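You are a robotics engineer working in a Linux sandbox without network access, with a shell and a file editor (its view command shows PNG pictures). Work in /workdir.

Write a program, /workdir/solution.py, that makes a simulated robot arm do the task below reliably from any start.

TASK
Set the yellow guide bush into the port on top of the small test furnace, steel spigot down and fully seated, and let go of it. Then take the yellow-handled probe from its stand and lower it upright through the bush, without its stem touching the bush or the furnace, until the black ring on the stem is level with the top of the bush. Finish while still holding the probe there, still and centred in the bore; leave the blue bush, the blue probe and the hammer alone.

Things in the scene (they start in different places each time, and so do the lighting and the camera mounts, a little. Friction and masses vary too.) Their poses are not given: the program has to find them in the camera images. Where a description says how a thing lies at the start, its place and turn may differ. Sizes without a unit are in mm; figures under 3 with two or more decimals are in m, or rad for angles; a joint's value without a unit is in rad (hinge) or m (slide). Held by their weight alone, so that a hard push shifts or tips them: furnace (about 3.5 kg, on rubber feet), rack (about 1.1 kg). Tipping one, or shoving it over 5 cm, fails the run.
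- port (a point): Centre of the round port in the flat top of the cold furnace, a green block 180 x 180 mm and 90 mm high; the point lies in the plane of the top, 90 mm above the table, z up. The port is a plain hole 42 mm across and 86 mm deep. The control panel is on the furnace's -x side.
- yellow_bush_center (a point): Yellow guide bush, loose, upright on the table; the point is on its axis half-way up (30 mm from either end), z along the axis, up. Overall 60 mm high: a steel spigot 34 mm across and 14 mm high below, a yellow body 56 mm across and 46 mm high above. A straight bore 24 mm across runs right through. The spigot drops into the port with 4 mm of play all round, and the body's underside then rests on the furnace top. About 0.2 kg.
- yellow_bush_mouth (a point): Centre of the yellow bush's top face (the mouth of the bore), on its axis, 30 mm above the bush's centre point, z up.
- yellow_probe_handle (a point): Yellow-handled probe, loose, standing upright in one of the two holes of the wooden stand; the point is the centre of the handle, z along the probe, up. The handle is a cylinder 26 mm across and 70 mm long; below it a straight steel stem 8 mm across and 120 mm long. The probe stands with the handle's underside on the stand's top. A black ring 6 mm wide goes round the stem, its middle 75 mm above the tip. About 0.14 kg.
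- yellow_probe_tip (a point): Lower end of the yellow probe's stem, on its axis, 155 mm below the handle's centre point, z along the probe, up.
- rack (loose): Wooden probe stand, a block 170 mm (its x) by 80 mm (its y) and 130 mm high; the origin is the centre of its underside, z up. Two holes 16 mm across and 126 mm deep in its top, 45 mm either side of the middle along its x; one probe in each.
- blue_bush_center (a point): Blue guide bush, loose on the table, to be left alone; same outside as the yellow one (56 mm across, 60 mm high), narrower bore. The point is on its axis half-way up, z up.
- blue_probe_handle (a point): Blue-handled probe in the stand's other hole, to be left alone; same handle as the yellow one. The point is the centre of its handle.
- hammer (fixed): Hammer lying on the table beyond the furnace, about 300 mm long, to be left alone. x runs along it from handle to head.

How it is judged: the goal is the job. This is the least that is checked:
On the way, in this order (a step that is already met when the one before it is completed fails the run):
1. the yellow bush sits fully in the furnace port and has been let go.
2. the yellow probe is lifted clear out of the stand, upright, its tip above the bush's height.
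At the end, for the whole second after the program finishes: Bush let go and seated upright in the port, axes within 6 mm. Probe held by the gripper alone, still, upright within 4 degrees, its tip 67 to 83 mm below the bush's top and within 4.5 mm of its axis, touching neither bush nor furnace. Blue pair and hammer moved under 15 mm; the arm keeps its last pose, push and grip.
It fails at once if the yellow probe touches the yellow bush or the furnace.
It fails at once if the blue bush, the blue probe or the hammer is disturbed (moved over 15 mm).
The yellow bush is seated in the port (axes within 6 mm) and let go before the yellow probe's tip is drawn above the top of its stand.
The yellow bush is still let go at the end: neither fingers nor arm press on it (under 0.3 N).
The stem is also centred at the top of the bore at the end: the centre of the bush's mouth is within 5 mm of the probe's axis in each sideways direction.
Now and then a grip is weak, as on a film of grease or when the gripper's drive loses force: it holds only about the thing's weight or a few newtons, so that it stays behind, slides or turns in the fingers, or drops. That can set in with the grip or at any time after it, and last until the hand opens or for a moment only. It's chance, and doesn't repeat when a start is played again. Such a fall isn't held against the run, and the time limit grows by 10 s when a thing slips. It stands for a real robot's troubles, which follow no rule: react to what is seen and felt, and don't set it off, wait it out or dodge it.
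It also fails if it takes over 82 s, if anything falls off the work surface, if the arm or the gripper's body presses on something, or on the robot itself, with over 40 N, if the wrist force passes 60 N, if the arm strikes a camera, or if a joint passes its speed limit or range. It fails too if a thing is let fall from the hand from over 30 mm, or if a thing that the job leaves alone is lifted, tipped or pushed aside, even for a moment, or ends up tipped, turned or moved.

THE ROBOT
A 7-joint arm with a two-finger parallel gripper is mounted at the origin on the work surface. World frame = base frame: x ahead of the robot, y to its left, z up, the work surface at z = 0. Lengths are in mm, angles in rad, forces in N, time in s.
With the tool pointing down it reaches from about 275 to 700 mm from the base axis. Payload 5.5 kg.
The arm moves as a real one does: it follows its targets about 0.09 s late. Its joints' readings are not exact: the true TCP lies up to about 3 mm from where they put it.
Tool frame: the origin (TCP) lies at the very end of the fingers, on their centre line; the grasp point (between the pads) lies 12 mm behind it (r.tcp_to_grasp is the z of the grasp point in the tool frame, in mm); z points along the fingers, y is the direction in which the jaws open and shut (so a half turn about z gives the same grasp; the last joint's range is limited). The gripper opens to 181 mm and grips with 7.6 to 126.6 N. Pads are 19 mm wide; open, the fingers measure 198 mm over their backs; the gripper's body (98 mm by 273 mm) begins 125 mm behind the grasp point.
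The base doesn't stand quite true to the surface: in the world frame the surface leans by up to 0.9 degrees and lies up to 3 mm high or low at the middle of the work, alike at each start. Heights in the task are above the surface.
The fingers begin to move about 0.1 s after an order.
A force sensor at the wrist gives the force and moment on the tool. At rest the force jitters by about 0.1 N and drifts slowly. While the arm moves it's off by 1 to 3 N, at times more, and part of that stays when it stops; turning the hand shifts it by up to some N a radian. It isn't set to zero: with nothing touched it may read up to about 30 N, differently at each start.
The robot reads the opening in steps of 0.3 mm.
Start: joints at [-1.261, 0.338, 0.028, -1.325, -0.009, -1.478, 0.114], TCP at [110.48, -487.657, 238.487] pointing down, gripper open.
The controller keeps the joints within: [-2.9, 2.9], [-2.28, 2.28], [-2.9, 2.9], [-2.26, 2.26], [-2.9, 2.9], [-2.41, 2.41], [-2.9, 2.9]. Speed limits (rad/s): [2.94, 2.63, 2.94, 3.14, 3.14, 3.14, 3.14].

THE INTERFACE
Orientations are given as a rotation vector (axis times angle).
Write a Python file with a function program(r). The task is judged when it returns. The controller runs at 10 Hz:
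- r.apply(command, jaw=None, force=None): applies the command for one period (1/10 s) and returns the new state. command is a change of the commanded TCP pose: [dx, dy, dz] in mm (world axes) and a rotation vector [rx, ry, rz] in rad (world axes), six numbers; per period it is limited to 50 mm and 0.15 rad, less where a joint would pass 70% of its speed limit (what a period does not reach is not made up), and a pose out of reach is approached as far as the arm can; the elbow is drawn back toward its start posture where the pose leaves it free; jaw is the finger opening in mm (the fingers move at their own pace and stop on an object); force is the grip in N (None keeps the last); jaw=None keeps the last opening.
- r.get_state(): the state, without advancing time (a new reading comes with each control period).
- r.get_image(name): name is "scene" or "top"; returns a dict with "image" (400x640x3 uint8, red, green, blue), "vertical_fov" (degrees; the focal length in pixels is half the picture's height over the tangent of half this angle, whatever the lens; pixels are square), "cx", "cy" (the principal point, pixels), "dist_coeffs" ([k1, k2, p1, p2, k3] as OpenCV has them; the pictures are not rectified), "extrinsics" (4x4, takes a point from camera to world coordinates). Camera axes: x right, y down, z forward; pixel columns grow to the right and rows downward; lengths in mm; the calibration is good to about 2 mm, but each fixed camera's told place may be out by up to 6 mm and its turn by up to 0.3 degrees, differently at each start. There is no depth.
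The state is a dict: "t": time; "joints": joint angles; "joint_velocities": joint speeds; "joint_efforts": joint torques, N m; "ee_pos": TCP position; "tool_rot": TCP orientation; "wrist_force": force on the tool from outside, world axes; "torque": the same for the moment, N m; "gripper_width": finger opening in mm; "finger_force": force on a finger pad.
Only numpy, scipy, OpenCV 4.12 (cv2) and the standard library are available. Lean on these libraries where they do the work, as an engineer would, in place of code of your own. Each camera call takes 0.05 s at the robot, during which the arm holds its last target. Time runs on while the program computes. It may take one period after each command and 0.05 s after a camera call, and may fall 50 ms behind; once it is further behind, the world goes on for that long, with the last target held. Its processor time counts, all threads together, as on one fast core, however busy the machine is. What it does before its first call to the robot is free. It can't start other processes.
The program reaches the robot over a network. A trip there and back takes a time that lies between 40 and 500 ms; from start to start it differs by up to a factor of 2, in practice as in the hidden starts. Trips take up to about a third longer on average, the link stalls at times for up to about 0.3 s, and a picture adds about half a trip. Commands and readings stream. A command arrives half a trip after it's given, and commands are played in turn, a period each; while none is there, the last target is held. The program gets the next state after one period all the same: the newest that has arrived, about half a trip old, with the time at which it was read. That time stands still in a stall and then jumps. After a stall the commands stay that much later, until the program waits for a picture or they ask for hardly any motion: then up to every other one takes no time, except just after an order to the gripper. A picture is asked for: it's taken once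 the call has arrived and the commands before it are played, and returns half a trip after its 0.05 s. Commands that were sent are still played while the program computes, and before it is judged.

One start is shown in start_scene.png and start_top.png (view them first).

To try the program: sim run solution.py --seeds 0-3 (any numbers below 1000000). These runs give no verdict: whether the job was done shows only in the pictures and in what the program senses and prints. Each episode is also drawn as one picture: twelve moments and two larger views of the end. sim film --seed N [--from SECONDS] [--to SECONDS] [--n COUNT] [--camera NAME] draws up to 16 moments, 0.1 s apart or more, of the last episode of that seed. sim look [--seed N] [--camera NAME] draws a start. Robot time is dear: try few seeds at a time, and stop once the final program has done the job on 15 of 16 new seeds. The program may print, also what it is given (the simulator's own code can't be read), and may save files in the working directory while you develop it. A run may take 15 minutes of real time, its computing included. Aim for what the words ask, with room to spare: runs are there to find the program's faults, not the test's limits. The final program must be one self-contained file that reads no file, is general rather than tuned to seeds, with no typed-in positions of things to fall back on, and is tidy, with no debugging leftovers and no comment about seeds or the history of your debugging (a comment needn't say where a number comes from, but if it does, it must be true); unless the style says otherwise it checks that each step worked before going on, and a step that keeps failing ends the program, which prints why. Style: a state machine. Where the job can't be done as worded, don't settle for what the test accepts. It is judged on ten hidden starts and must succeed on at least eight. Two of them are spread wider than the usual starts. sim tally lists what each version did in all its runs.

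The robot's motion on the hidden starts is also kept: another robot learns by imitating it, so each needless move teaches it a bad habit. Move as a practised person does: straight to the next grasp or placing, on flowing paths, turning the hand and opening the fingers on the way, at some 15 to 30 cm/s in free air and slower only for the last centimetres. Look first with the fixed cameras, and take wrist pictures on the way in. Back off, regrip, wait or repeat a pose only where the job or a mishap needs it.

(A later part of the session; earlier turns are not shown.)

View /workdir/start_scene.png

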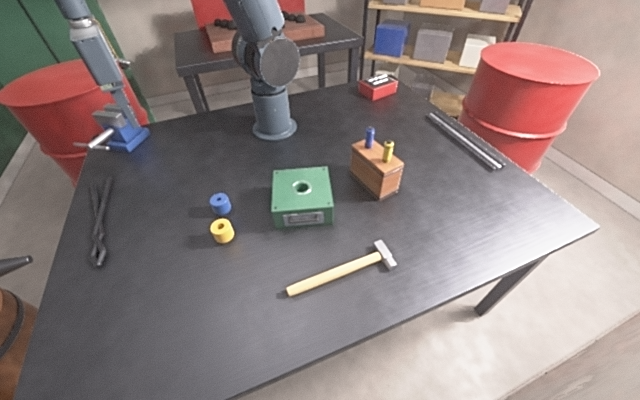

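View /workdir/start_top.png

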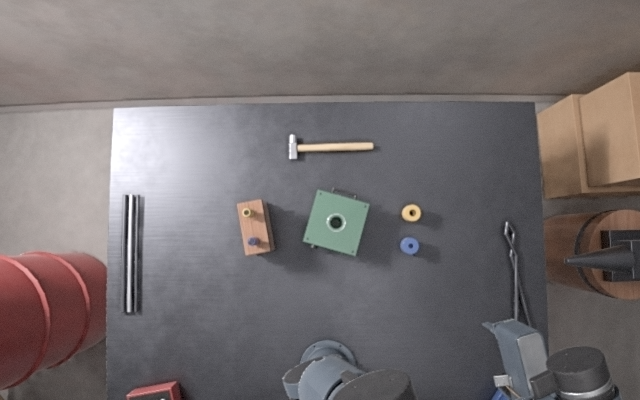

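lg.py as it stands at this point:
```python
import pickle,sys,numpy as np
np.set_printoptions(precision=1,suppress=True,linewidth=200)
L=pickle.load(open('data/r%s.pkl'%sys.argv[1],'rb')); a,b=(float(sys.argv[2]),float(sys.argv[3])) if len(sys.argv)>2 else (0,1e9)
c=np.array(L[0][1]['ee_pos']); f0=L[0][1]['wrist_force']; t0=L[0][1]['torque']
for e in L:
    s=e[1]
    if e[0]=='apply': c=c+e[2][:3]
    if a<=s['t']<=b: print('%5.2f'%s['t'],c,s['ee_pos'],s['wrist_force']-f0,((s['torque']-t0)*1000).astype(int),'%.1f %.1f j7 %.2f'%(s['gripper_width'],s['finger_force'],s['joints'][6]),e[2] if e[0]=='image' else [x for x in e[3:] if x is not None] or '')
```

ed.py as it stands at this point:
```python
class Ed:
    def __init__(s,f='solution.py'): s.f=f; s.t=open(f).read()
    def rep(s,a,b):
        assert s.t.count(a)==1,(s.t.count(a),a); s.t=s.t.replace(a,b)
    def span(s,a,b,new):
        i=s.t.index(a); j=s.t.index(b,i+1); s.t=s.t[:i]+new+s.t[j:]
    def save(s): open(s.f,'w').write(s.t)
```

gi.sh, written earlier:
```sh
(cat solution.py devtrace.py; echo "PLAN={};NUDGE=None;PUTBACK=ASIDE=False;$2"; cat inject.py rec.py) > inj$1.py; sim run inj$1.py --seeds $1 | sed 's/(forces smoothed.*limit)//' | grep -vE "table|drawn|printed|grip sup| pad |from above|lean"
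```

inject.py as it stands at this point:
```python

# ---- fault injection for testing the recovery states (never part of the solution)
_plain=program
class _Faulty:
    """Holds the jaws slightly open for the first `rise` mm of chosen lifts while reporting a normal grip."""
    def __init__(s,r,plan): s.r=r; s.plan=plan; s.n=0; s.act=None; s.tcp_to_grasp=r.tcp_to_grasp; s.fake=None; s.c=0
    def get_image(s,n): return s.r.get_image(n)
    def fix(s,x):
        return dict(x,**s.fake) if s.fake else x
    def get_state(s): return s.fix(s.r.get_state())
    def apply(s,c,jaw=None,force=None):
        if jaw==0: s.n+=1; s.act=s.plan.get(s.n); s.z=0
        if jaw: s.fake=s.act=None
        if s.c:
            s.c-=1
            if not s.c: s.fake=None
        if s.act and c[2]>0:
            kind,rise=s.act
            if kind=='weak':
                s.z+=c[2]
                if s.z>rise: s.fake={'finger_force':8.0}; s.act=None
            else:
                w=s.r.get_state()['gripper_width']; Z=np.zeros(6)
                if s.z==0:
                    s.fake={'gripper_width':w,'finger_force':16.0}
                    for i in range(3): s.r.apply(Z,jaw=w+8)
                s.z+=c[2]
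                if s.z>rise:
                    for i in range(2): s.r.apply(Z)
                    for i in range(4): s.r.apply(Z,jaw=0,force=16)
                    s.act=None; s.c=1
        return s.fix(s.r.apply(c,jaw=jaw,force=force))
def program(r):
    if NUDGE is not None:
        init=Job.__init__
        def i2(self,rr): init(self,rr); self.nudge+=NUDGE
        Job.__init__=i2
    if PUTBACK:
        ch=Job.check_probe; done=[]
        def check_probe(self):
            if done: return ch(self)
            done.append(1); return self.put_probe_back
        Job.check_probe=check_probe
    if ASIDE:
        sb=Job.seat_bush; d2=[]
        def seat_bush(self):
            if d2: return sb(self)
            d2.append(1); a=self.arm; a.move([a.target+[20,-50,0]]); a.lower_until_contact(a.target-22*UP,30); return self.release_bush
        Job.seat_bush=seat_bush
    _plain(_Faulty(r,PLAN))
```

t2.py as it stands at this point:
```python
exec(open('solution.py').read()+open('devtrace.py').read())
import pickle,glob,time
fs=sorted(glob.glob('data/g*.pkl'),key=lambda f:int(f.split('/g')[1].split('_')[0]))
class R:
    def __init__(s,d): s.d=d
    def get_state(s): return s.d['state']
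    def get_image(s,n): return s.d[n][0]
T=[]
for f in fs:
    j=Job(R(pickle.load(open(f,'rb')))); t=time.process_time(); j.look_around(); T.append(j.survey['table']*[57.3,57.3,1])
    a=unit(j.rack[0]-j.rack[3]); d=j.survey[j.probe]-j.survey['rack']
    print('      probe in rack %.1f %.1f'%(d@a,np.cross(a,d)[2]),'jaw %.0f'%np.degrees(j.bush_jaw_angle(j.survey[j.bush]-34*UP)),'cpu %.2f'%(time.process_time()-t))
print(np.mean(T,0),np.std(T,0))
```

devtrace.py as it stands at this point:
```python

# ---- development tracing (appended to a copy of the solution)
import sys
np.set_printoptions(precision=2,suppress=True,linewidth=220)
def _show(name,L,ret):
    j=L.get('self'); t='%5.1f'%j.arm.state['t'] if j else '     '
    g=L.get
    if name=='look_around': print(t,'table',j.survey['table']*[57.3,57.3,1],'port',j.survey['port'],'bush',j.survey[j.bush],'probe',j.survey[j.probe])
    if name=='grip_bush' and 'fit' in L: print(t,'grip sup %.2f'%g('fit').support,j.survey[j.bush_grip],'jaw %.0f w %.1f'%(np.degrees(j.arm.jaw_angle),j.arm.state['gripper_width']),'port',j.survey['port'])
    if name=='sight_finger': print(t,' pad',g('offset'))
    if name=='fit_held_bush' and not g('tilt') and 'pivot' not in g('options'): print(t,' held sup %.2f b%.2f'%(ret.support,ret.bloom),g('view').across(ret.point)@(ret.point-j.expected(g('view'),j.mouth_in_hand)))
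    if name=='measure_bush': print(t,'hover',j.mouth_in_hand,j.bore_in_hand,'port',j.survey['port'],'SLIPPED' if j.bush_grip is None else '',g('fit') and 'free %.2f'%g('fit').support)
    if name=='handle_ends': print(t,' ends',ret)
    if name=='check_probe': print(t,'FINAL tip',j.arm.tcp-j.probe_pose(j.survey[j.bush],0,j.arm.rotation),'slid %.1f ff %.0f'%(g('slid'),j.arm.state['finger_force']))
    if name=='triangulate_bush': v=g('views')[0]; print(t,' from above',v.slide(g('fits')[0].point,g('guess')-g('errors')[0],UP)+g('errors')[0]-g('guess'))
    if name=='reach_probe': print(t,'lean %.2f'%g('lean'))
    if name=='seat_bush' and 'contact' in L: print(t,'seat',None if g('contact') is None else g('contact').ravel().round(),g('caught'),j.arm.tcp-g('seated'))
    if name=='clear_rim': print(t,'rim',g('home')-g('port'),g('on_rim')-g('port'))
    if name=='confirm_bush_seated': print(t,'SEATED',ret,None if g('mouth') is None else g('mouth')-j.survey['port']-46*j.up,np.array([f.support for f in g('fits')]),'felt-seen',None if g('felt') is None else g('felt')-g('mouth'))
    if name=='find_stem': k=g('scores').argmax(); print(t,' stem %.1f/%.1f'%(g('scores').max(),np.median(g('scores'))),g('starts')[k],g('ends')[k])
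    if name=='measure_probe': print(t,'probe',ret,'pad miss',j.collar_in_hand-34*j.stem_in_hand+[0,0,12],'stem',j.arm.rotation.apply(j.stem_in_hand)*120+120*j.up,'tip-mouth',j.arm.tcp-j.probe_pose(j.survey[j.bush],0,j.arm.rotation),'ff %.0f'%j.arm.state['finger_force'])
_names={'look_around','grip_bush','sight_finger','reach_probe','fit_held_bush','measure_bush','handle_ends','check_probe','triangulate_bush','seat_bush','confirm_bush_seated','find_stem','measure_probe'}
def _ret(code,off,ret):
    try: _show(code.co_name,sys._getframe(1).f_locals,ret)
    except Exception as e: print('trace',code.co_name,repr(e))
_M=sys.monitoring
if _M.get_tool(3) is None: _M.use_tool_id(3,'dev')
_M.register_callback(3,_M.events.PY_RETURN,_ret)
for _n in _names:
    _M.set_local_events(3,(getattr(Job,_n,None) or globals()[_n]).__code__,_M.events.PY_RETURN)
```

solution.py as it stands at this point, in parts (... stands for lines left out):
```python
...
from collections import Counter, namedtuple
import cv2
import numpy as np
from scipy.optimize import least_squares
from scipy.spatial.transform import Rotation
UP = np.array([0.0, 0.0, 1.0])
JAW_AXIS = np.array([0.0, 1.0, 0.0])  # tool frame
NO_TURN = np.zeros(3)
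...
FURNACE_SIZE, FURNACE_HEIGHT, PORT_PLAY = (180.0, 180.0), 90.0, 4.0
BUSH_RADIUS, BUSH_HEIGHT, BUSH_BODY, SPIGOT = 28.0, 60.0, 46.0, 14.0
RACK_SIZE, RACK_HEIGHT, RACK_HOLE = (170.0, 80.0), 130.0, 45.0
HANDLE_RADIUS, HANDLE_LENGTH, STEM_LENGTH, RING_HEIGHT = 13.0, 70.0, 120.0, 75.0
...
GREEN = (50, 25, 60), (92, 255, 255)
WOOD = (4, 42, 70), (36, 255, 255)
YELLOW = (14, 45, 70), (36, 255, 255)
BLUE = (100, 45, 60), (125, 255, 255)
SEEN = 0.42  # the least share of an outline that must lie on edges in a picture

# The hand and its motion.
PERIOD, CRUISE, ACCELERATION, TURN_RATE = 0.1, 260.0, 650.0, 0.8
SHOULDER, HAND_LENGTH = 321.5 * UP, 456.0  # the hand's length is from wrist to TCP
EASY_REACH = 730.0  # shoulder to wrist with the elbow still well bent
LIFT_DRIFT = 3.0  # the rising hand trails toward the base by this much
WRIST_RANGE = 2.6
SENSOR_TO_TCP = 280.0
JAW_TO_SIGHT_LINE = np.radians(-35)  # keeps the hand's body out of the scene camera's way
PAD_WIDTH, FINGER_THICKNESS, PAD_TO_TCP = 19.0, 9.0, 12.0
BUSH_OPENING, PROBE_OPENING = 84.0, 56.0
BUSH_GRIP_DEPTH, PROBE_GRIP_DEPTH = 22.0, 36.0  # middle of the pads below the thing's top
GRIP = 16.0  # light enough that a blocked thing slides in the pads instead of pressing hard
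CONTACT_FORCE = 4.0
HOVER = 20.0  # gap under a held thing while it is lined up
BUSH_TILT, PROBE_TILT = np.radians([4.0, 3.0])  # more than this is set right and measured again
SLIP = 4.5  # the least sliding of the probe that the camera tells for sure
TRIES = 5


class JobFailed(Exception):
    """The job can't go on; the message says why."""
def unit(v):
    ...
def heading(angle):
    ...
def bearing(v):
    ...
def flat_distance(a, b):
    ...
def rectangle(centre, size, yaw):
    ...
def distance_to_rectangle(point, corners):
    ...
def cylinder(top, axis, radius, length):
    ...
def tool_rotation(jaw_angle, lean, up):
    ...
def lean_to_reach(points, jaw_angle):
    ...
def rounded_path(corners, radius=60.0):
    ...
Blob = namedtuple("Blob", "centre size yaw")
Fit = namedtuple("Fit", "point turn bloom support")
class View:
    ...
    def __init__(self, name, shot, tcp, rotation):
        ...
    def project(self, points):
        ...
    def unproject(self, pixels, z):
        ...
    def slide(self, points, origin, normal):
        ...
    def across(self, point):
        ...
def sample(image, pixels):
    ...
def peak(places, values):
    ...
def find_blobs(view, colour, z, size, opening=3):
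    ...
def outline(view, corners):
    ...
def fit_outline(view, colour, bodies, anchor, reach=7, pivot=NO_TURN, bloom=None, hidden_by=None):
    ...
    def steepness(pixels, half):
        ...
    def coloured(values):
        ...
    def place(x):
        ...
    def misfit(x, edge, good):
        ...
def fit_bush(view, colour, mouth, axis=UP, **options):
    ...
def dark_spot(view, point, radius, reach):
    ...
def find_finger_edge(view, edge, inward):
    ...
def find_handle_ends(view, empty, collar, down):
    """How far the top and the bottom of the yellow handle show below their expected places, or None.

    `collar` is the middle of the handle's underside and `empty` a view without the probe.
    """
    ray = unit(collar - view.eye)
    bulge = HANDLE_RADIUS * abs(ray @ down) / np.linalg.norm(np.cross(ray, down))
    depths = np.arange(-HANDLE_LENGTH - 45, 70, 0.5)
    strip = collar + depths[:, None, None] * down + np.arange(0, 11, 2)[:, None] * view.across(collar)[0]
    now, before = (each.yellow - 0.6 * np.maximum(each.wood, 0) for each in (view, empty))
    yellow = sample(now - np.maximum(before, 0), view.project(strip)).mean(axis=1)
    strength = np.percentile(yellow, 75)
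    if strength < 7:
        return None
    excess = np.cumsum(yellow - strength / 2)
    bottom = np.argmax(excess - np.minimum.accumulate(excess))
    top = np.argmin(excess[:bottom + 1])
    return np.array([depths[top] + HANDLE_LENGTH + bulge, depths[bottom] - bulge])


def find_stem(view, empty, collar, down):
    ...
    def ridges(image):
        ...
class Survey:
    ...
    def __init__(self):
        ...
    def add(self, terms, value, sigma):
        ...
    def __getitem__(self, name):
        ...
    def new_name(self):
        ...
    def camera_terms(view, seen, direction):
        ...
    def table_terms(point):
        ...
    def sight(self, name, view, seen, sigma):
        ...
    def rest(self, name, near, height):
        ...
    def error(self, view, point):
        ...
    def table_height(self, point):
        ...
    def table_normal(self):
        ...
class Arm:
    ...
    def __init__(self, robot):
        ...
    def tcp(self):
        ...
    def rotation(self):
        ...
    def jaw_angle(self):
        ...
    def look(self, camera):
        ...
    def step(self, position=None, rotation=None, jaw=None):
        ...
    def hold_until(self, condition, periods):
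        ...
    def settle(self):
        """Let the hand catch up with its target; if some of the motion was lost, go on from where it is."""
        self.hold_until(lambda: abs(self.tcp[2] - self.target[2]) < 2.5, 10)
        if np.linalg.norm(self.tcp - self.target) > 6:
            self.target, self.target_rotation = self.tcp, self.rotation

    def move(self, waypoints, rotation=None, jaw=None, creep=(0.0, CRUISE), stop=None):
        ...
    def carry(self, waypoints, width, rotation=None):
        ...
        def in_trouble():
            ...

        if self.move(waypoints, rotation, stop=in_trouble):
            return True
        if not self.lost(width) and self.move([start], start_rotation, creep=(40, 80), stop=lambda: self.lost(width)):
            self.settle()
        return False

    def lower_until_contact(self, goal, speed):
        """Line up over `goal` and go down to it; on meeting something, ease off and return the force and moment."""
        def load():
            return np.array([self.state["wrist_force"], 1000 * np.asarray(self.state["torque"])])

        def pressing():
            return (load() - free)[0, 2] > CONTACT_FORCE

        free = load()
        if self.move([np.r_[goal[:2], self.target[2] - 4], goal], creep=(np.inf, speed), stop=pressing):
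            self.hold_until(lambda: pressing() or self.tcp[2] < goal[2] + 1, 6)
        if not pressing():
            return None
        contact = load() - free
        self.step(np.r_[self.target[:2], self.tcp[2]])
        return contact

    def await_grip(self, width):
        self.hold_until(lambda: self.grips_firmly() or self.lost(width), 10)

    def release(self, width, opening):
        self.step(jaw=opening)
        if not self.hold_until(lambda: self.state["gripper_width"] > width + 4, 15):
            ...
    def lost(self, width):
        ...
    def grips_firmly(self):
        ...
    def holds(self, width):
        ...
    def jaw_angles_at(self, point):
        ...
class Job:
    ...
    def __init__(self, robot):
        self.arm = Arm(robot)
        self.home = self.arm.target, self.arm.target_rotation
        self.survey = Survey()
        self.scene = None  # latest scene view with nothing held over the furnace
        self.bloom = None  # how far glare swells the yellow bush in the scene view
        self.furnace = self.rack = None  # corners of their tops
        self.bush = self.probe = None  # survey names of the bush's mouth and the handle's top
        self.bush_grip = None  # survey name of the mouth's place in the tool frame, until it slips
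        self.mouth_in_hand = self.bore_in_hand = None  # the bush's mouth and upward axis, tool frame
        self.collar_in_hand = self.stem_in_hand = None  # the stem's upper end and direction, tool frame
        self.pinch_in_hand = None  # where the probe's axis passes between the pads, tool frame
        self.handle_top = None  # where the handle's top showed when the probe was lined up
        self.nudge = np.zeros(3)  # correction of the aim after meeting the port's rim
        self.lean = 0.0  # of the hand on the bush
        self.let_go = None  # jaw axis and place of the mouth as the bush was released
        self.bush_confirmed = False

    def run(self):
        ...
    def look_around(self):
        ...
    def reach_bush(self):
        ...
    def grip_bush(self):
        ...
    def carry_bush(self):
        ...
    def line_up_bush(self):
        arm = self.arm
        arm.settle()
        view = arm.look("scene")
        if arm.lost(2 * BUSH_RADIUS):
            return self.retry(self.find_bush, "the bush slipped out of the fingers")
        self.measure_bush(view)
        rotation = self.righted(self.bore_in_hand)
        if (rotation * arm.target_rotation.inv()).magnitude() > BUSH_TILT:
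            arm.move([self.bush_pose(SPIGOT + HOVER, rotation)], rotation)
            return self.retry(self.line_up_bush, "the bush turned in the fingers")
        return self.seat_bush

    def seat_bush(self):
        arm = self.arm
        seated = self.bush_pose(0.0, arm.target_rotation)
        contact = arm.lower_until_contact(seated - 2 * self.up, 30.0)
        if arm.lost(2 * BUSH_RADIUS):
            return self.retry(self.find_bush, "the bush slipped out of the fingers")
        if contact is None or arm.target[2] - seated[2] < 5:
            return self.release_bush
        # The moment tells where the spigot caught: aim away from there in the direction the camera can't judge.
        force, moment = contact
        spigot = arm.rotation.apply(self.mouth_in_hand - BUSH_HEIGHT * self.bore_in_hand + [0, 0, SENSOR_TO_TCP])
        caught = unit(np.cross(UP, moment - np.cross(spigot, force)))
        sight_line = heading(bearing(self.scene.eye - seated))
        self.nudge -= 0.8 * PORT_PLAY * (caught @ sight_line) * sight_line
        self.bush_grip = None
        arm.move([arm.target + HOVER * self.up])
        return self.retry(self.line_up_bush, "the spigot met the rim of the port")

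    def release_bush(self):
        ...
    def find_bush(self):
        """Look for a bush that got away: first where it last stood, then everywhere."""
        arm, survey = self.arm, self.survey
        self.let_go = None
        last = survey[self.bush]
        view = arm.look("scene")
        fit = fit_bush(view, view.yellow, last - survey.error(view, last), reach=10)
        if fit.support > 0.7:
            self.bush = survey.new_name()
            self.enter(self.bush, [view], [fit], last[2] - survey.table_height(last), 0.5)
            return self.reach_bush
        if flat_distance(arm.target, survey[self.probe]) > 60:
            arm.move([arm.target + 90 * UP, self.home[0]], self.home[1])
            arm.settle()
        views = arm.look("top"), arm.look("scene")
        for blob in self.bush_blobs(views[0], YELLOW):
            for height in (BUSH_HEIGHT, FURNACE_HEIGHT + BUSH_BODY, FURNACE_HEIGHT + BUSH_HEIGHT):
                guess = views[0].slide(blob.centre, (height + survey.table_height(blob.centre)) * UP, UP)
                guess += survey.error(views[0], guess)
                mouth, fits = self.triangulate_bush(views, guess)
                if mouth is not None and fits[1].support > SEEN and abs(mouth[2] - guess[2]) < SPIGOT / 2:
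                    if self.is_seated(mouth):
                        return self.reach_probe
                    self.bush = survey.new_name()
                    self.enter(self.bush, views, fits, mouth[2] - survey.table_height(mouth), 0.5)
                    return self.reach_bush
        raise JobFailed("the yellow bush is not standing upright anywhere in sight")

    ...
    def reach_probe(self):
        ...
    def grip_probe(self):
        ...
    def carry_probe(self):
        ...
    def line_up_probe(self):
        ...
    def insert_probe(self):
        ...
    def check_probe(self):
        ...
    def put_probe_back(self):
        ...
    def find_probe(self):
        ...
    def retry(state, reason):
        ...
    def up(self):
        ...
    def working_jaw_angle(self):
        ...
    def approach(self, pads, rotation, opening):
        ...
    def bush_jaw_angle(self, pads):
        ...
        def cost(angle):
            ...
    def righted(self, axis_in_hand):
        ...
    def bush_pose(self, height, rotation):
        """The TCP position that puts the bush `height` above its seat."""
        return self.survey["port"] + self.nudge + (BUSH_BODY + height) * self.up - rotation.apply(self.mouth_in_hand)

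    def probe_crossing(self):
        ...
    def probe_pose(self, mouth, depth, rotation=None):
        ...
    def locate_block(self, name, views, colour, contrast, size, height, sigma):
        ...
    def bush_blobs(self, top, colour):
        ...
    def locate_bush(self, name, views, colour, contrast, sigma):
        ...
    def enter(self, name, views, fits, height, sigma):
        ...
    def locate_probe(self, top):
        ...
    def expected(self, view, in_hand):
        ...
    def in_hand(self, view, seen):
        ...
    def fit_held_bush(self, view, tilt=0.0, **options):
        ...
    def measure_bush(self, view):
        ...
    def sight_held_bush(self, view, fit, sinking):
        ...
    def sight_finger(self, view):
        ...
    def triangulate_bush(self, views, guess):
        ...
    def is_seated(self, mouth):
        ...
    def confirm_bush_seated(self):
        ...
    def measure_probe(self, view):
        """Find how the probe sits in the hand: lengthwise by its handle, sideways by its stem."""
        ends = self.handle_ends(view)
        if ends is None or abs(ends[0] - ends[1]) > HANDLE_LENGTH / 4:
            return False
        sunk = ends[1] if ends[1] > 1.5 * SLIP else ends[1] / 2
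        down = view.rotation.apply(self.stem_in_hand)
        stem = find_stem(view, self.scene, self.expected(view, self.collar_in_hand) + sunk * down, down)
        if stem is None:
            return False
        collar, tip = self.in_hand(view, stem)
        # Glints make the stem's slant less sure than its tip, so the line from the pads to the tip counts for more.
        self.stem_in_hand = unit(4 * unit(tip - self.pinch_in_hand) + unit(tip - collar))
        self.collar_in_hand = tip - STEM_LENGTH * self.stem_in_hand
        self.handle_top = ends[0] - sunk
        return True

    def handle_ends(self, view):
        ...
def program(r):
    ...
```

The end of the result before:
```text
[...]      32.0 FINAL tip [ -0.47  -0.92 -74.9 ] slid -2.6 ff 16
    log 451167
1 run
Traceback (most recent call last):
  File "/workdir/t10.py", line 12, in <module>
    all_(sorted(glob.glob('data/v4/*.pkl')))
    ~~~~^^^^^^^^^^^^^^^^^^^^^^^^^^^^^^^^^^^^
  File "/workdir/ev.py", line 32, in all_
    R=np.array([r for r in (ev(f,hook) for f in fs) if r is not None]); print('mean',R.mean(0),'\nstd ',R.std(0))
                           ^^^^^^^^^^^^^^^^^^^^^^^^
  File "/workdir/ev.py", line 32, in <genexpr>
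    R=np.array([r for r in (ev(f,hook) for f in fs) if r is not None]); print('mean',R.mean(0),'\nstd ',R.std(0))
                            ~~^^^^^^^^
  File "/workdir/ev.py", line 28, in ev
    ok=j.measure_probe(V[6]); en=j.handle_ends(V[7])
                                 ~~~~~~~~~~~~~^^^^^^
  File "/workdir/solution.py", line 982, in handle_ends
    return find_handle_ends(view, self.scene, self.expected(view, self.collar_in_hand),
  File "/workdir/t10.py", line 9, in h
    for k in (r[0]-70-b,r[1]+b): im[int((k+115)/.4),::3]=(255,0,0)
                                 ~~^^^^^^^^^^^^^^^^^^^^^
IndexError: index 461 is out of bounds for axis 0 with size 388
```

```bash
cd /workdir; python3 lg.py 478959 19.3 22 | cut -c1-52,88-120 | awk 'NR%3==0'; python3 - <<'E'
from ed import Ed
e=Ed()
if 'rim_hits' not in e.t:
    e.rep("SENSOR_TO_TCP = 280.0\n","")
    e.span("    def lower_until_contact","    def await_grip",'''    def lower_until_contact(self, goal, speed):
        """Line up over `goal` and go down to it, easing off on meeting something; returns the height left."""
        free = self.state["wrist_force"][2]

        def pressing():
            return self.state["wrist_force"][2] - free > CONTACT_FORCE

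        if self.move([np.r_[goal[:2], self.target[2] - 4], goal], creep=(np.inf, speed), stop=pressing):
            self.hold_until(lambda: pressing() or self.tcp[2] < goal[2] + 1, 6)
        if pressing():
            self.step(np.r_[self.target[:2], self.tcp[2]])
        return self.target[2] - goal[2]

''')
    e.rep("        self.nudge = np.zeros(3)  # correction of the aim after meeting the port's rim\n","        self.rim_hits = 0\n")
    e.rep(" + self.nudge + "," + ")
    e.span("        seated = self.bush_pose(0.0","        self.bush_grip = None\n        arm.move",'''        # After repeated misses, feel to either side along the line of sight, which the camera judges worst.
        feel = 0 if self.rim_hits < 2 else (-1) ** self.rim_hits * 0.8 * PORT_PLAY
        goal = self.bush_pose(-2.0, arm.target_rotation) + feel * heading(bearing(self.scene.eye - arm.target))
        height_left = arm.lower_until_contact(goal, 30.0)
        if arm.lost(2 * BUSH_RADIUS):
            return self.retry(self.find_bush, "the bush slipped out of the fingers")
        if height_left < SPIGOT / 2:
            return self.release_bush
        self.rim_hits += 1
''')
    e.rep('''            return self.retry(self.line_up_bush, "the bush turned in the fingers")''','''            arm.settle()''')
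    e.rep("abs(self.tcp[2] - self.target[2]) < 2.5, 10","np.linalg.norm(self.tcp - self.target) < 3, 10")
    e.rep("BUSH_TILT, PROBE_TILT = np.radians([4.0, 3.0])  # more than this is set right and measured again","BUSH_TILT, PROBE_TILT = np.radians([4.0, 3.0])  # more than this is set right before going down")
    e.rep("TRIES = 5","TRIES = 6")
    e.rep("    return np.array([depths[top] + HANDLE_LENGTH + bulge, depths[bottom] - bulge])","    # Seen from above, the round ends stick out along the axis; the top less so, because of its dark cap.\n    return np.array([depths[top] + HANDLE_LENGTH + bulge / 2, depths[bottom] - bulge])")
    e.rep("sunk = ends[1] if ends[1] > 1.5 * SLIP else ends[1] / 2","sunk = ends.mean() if ends.mean() > SLIP else ends.mean() / 2")
    e.save()
    i=Ed('inject.py'); i.span("        init=Job.__init__","    if PUTBACK",'''        mb=Job.measure_bush
        def measure_bush(self,v):
            mb(self,v)
            if not self.rim_hits: self.mouth_in_hand=self.mouth_in_hand+NUDGE
        Job.measure_bush=measure_bush
'''); i.save()
    d=Ed('devtrace.py'); d.span("    if name=='seat_bush'","    if name=='clear_rim'","    if name=='seat_bush' and 'height_left' in L: print(t,'seat left %.1f'%g('height_left'),j.arm.tcp-g('goal'))\n"); d.save()
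E
sed -i 's/| pad |/|  pad |/' gi.sh; sh gi.sh 21 "PLAN={2:('weak',40)};NUDGE=[7,0,0];PUTBACK=True"; sh gi.sh 23 "PLAN={2:('slip',38)};NUDGE=[-7,0,0]"
```

```text
19.59 [478.2 345.8 157.4] [479.1 345.3 173.4] [-1.7 0 j7 0.04 
19.89 [478.2 345.8 154.4] [477.9 345.  154.4] [-3.  0 j7 0.04 
20.09 [478.2 345.8 154.4] [477.8 345.2 154.5] [-3.3 .0 j7 0.04 
20.39 [478.2 345.8 154.4] [477.5 344.9 154.6] [-3.2 0 j7 0.04 [33.515]
20.59 [479.9 346.9 166.6] [477.7 345.  154.6] [-3.2 0 j7 0.04 
20.79 [479.9 346.9 166.6] [480.8 346.8 165.9] [-1.9 0 j7 0.04 
21.09 [479.9 346.9 166.6] [480.1 346.2 166.3] [-3.  .0 j7 0.04 [0, 16]
21.39 [480.5 347.1 203.8] [477.1 344.9 170.6] [ -4.  16.0 j7 0.04 
21.69 [480.5 346.4 280. ] [477.4 348.4 238.2] [-3.7 .0 j7 0.04 
21.99 [482.5 324.3 329.1] [478.6 344.  308.9] [-3.5 j7 0.04 
seed 21: ran (37.18 s, 0.23 s of it while the program computed)
  peaks : {'wrist_N': 25.88, 'joint_speed': 0.48}
      3.6  held sup 0.95 b0.25 [0.5  0.54]
      5.9  held sup 0.88 b0.20 [ 0.28 -1.11]
      5.9 hover [  0.38  -0.   -33.37] [ 0. -0. -1.] port [438.01 -63.54  90.98]  None
    the spigot met the rim of the port; next: line_up_bush
      7.5 seat left 13.3 [-5.16 -0.13 18.35]
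      8.0  held sup 0.62 b0.12 [-4.    5.35]
      8.0 hover [  6.12  -0.   -36.27] [ 0.22 -0.   -0.97] port [438.01 -63.54  90.98] SLIPPED free 0.92
     10.2 seat left 2.2 [ 0.75 -0.26  0.94]
     14.3 SEATED True [-0.32  0.54 -1.94] [0.85 0.55] felt-seen [ 0.56 -0.45  0.62]
    the grip on the probe went weak; next: grip_probe
     19.8  ends [ 0.66 -6.32]
           stem 7.0/1.5 [-2.] [0.8]
     19.8 probe True pad miss [ 1.14  0.   -2.53] stem [1.12 1.22 0.02] tip-mouth [ 1.54  1.73 22.44] ff 16
     33.5  ends [-0.34 -5.82]
           stem 7.3/1.5 [-1.6] [-0.]
     33.5 probe True pad miss [-0.18 -0.   -1.63] stem [0.51 0.6  0.01] tip-mouth [ 0.78  1.13 22.22] ff 16
     35.8  ends [3.6  8.31]
    done: the bush is seated and the probe is held at its mark
     35.8 FINAL tip [ -0.17  -0.15 -75.04] slid 2.4 ff 16
    log 478469
1 run
seed 23: ran (26.71 s, 0.41 s of it while the program computed)
  peaks : {'wrist_N': 35.97, 'joint_speed': 0.46}
      4.0  held sup 0.92 b0.09 [ 1.96 -0.05]
      7.3  held sup 0.81 b0.17 [ 0.64 -2.95]
      7.3 hover [  5.01  -0.   -31.11] [ 0. -0. -1.] port [547.55  71.55  91.13]  None
    the spigot met the rim of the port; next: line_up_bush
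      8.9 seat left 10.6 [-3.04 -0.92 18.47]
      9.3  held sup 0.83 b-0.07 [5.07 1.54]
      9.3 hover [  3.09  -0.   -34.99] [-0.05 -0.   -1.  ] port [547.55  71.55  91.13] SLIPPED free 0.85
    the spigot met the rim of the port; next: line_up_bush
     11.0 seat left 10.7 [-3.51 -1.04 18.46]
     11.3  held sup 0.60 b0.12 [-0.57  1.28]
     11.3 hover [  1.4    0.   -39.28] [-0.19 -0.   -0.98] port [547.55  71.55  91.13] SLIPPED free 0.85
    the spigot met the rim of the port; next: line_up_bush
     13.5 seat left 14.5 [-3.34 -3.18 14.  ]
     14.0  held sup 0.60 b0.12 [-2.03  0.84]
     14.0 hover [ -2.04   0.   -38.63] [-0.24 -0.   -0.97] port [547.55  71.55  91.13] SLIPPED free 0.80
     15.6 seat left 0.0 [-0.25 -0.36  0.24]
     19.2 SEATED True [-0.53 -0.62 -0.73] [0.94 0.75] felt-seen [-1.54  0.46  0.58]
     23.2  ends [21.33 19.85]
           stem 4.7/1.0 [-2.] [-5.6]
     23.2 probe True pad miss [-4.55  0.   26.9 ] stem [-4.1  -1.99  0.07] tip-mouth [-6.3  -4.18 -3.49] ff 16
     25.4  ends [-2.71 58.93]
    done: the bush is seated and the probe is held at its mark
     25.4 FINAL tip [  0.61   0.47 -73.19] slid -3.5 ff 16
    log 469313
1 run
```

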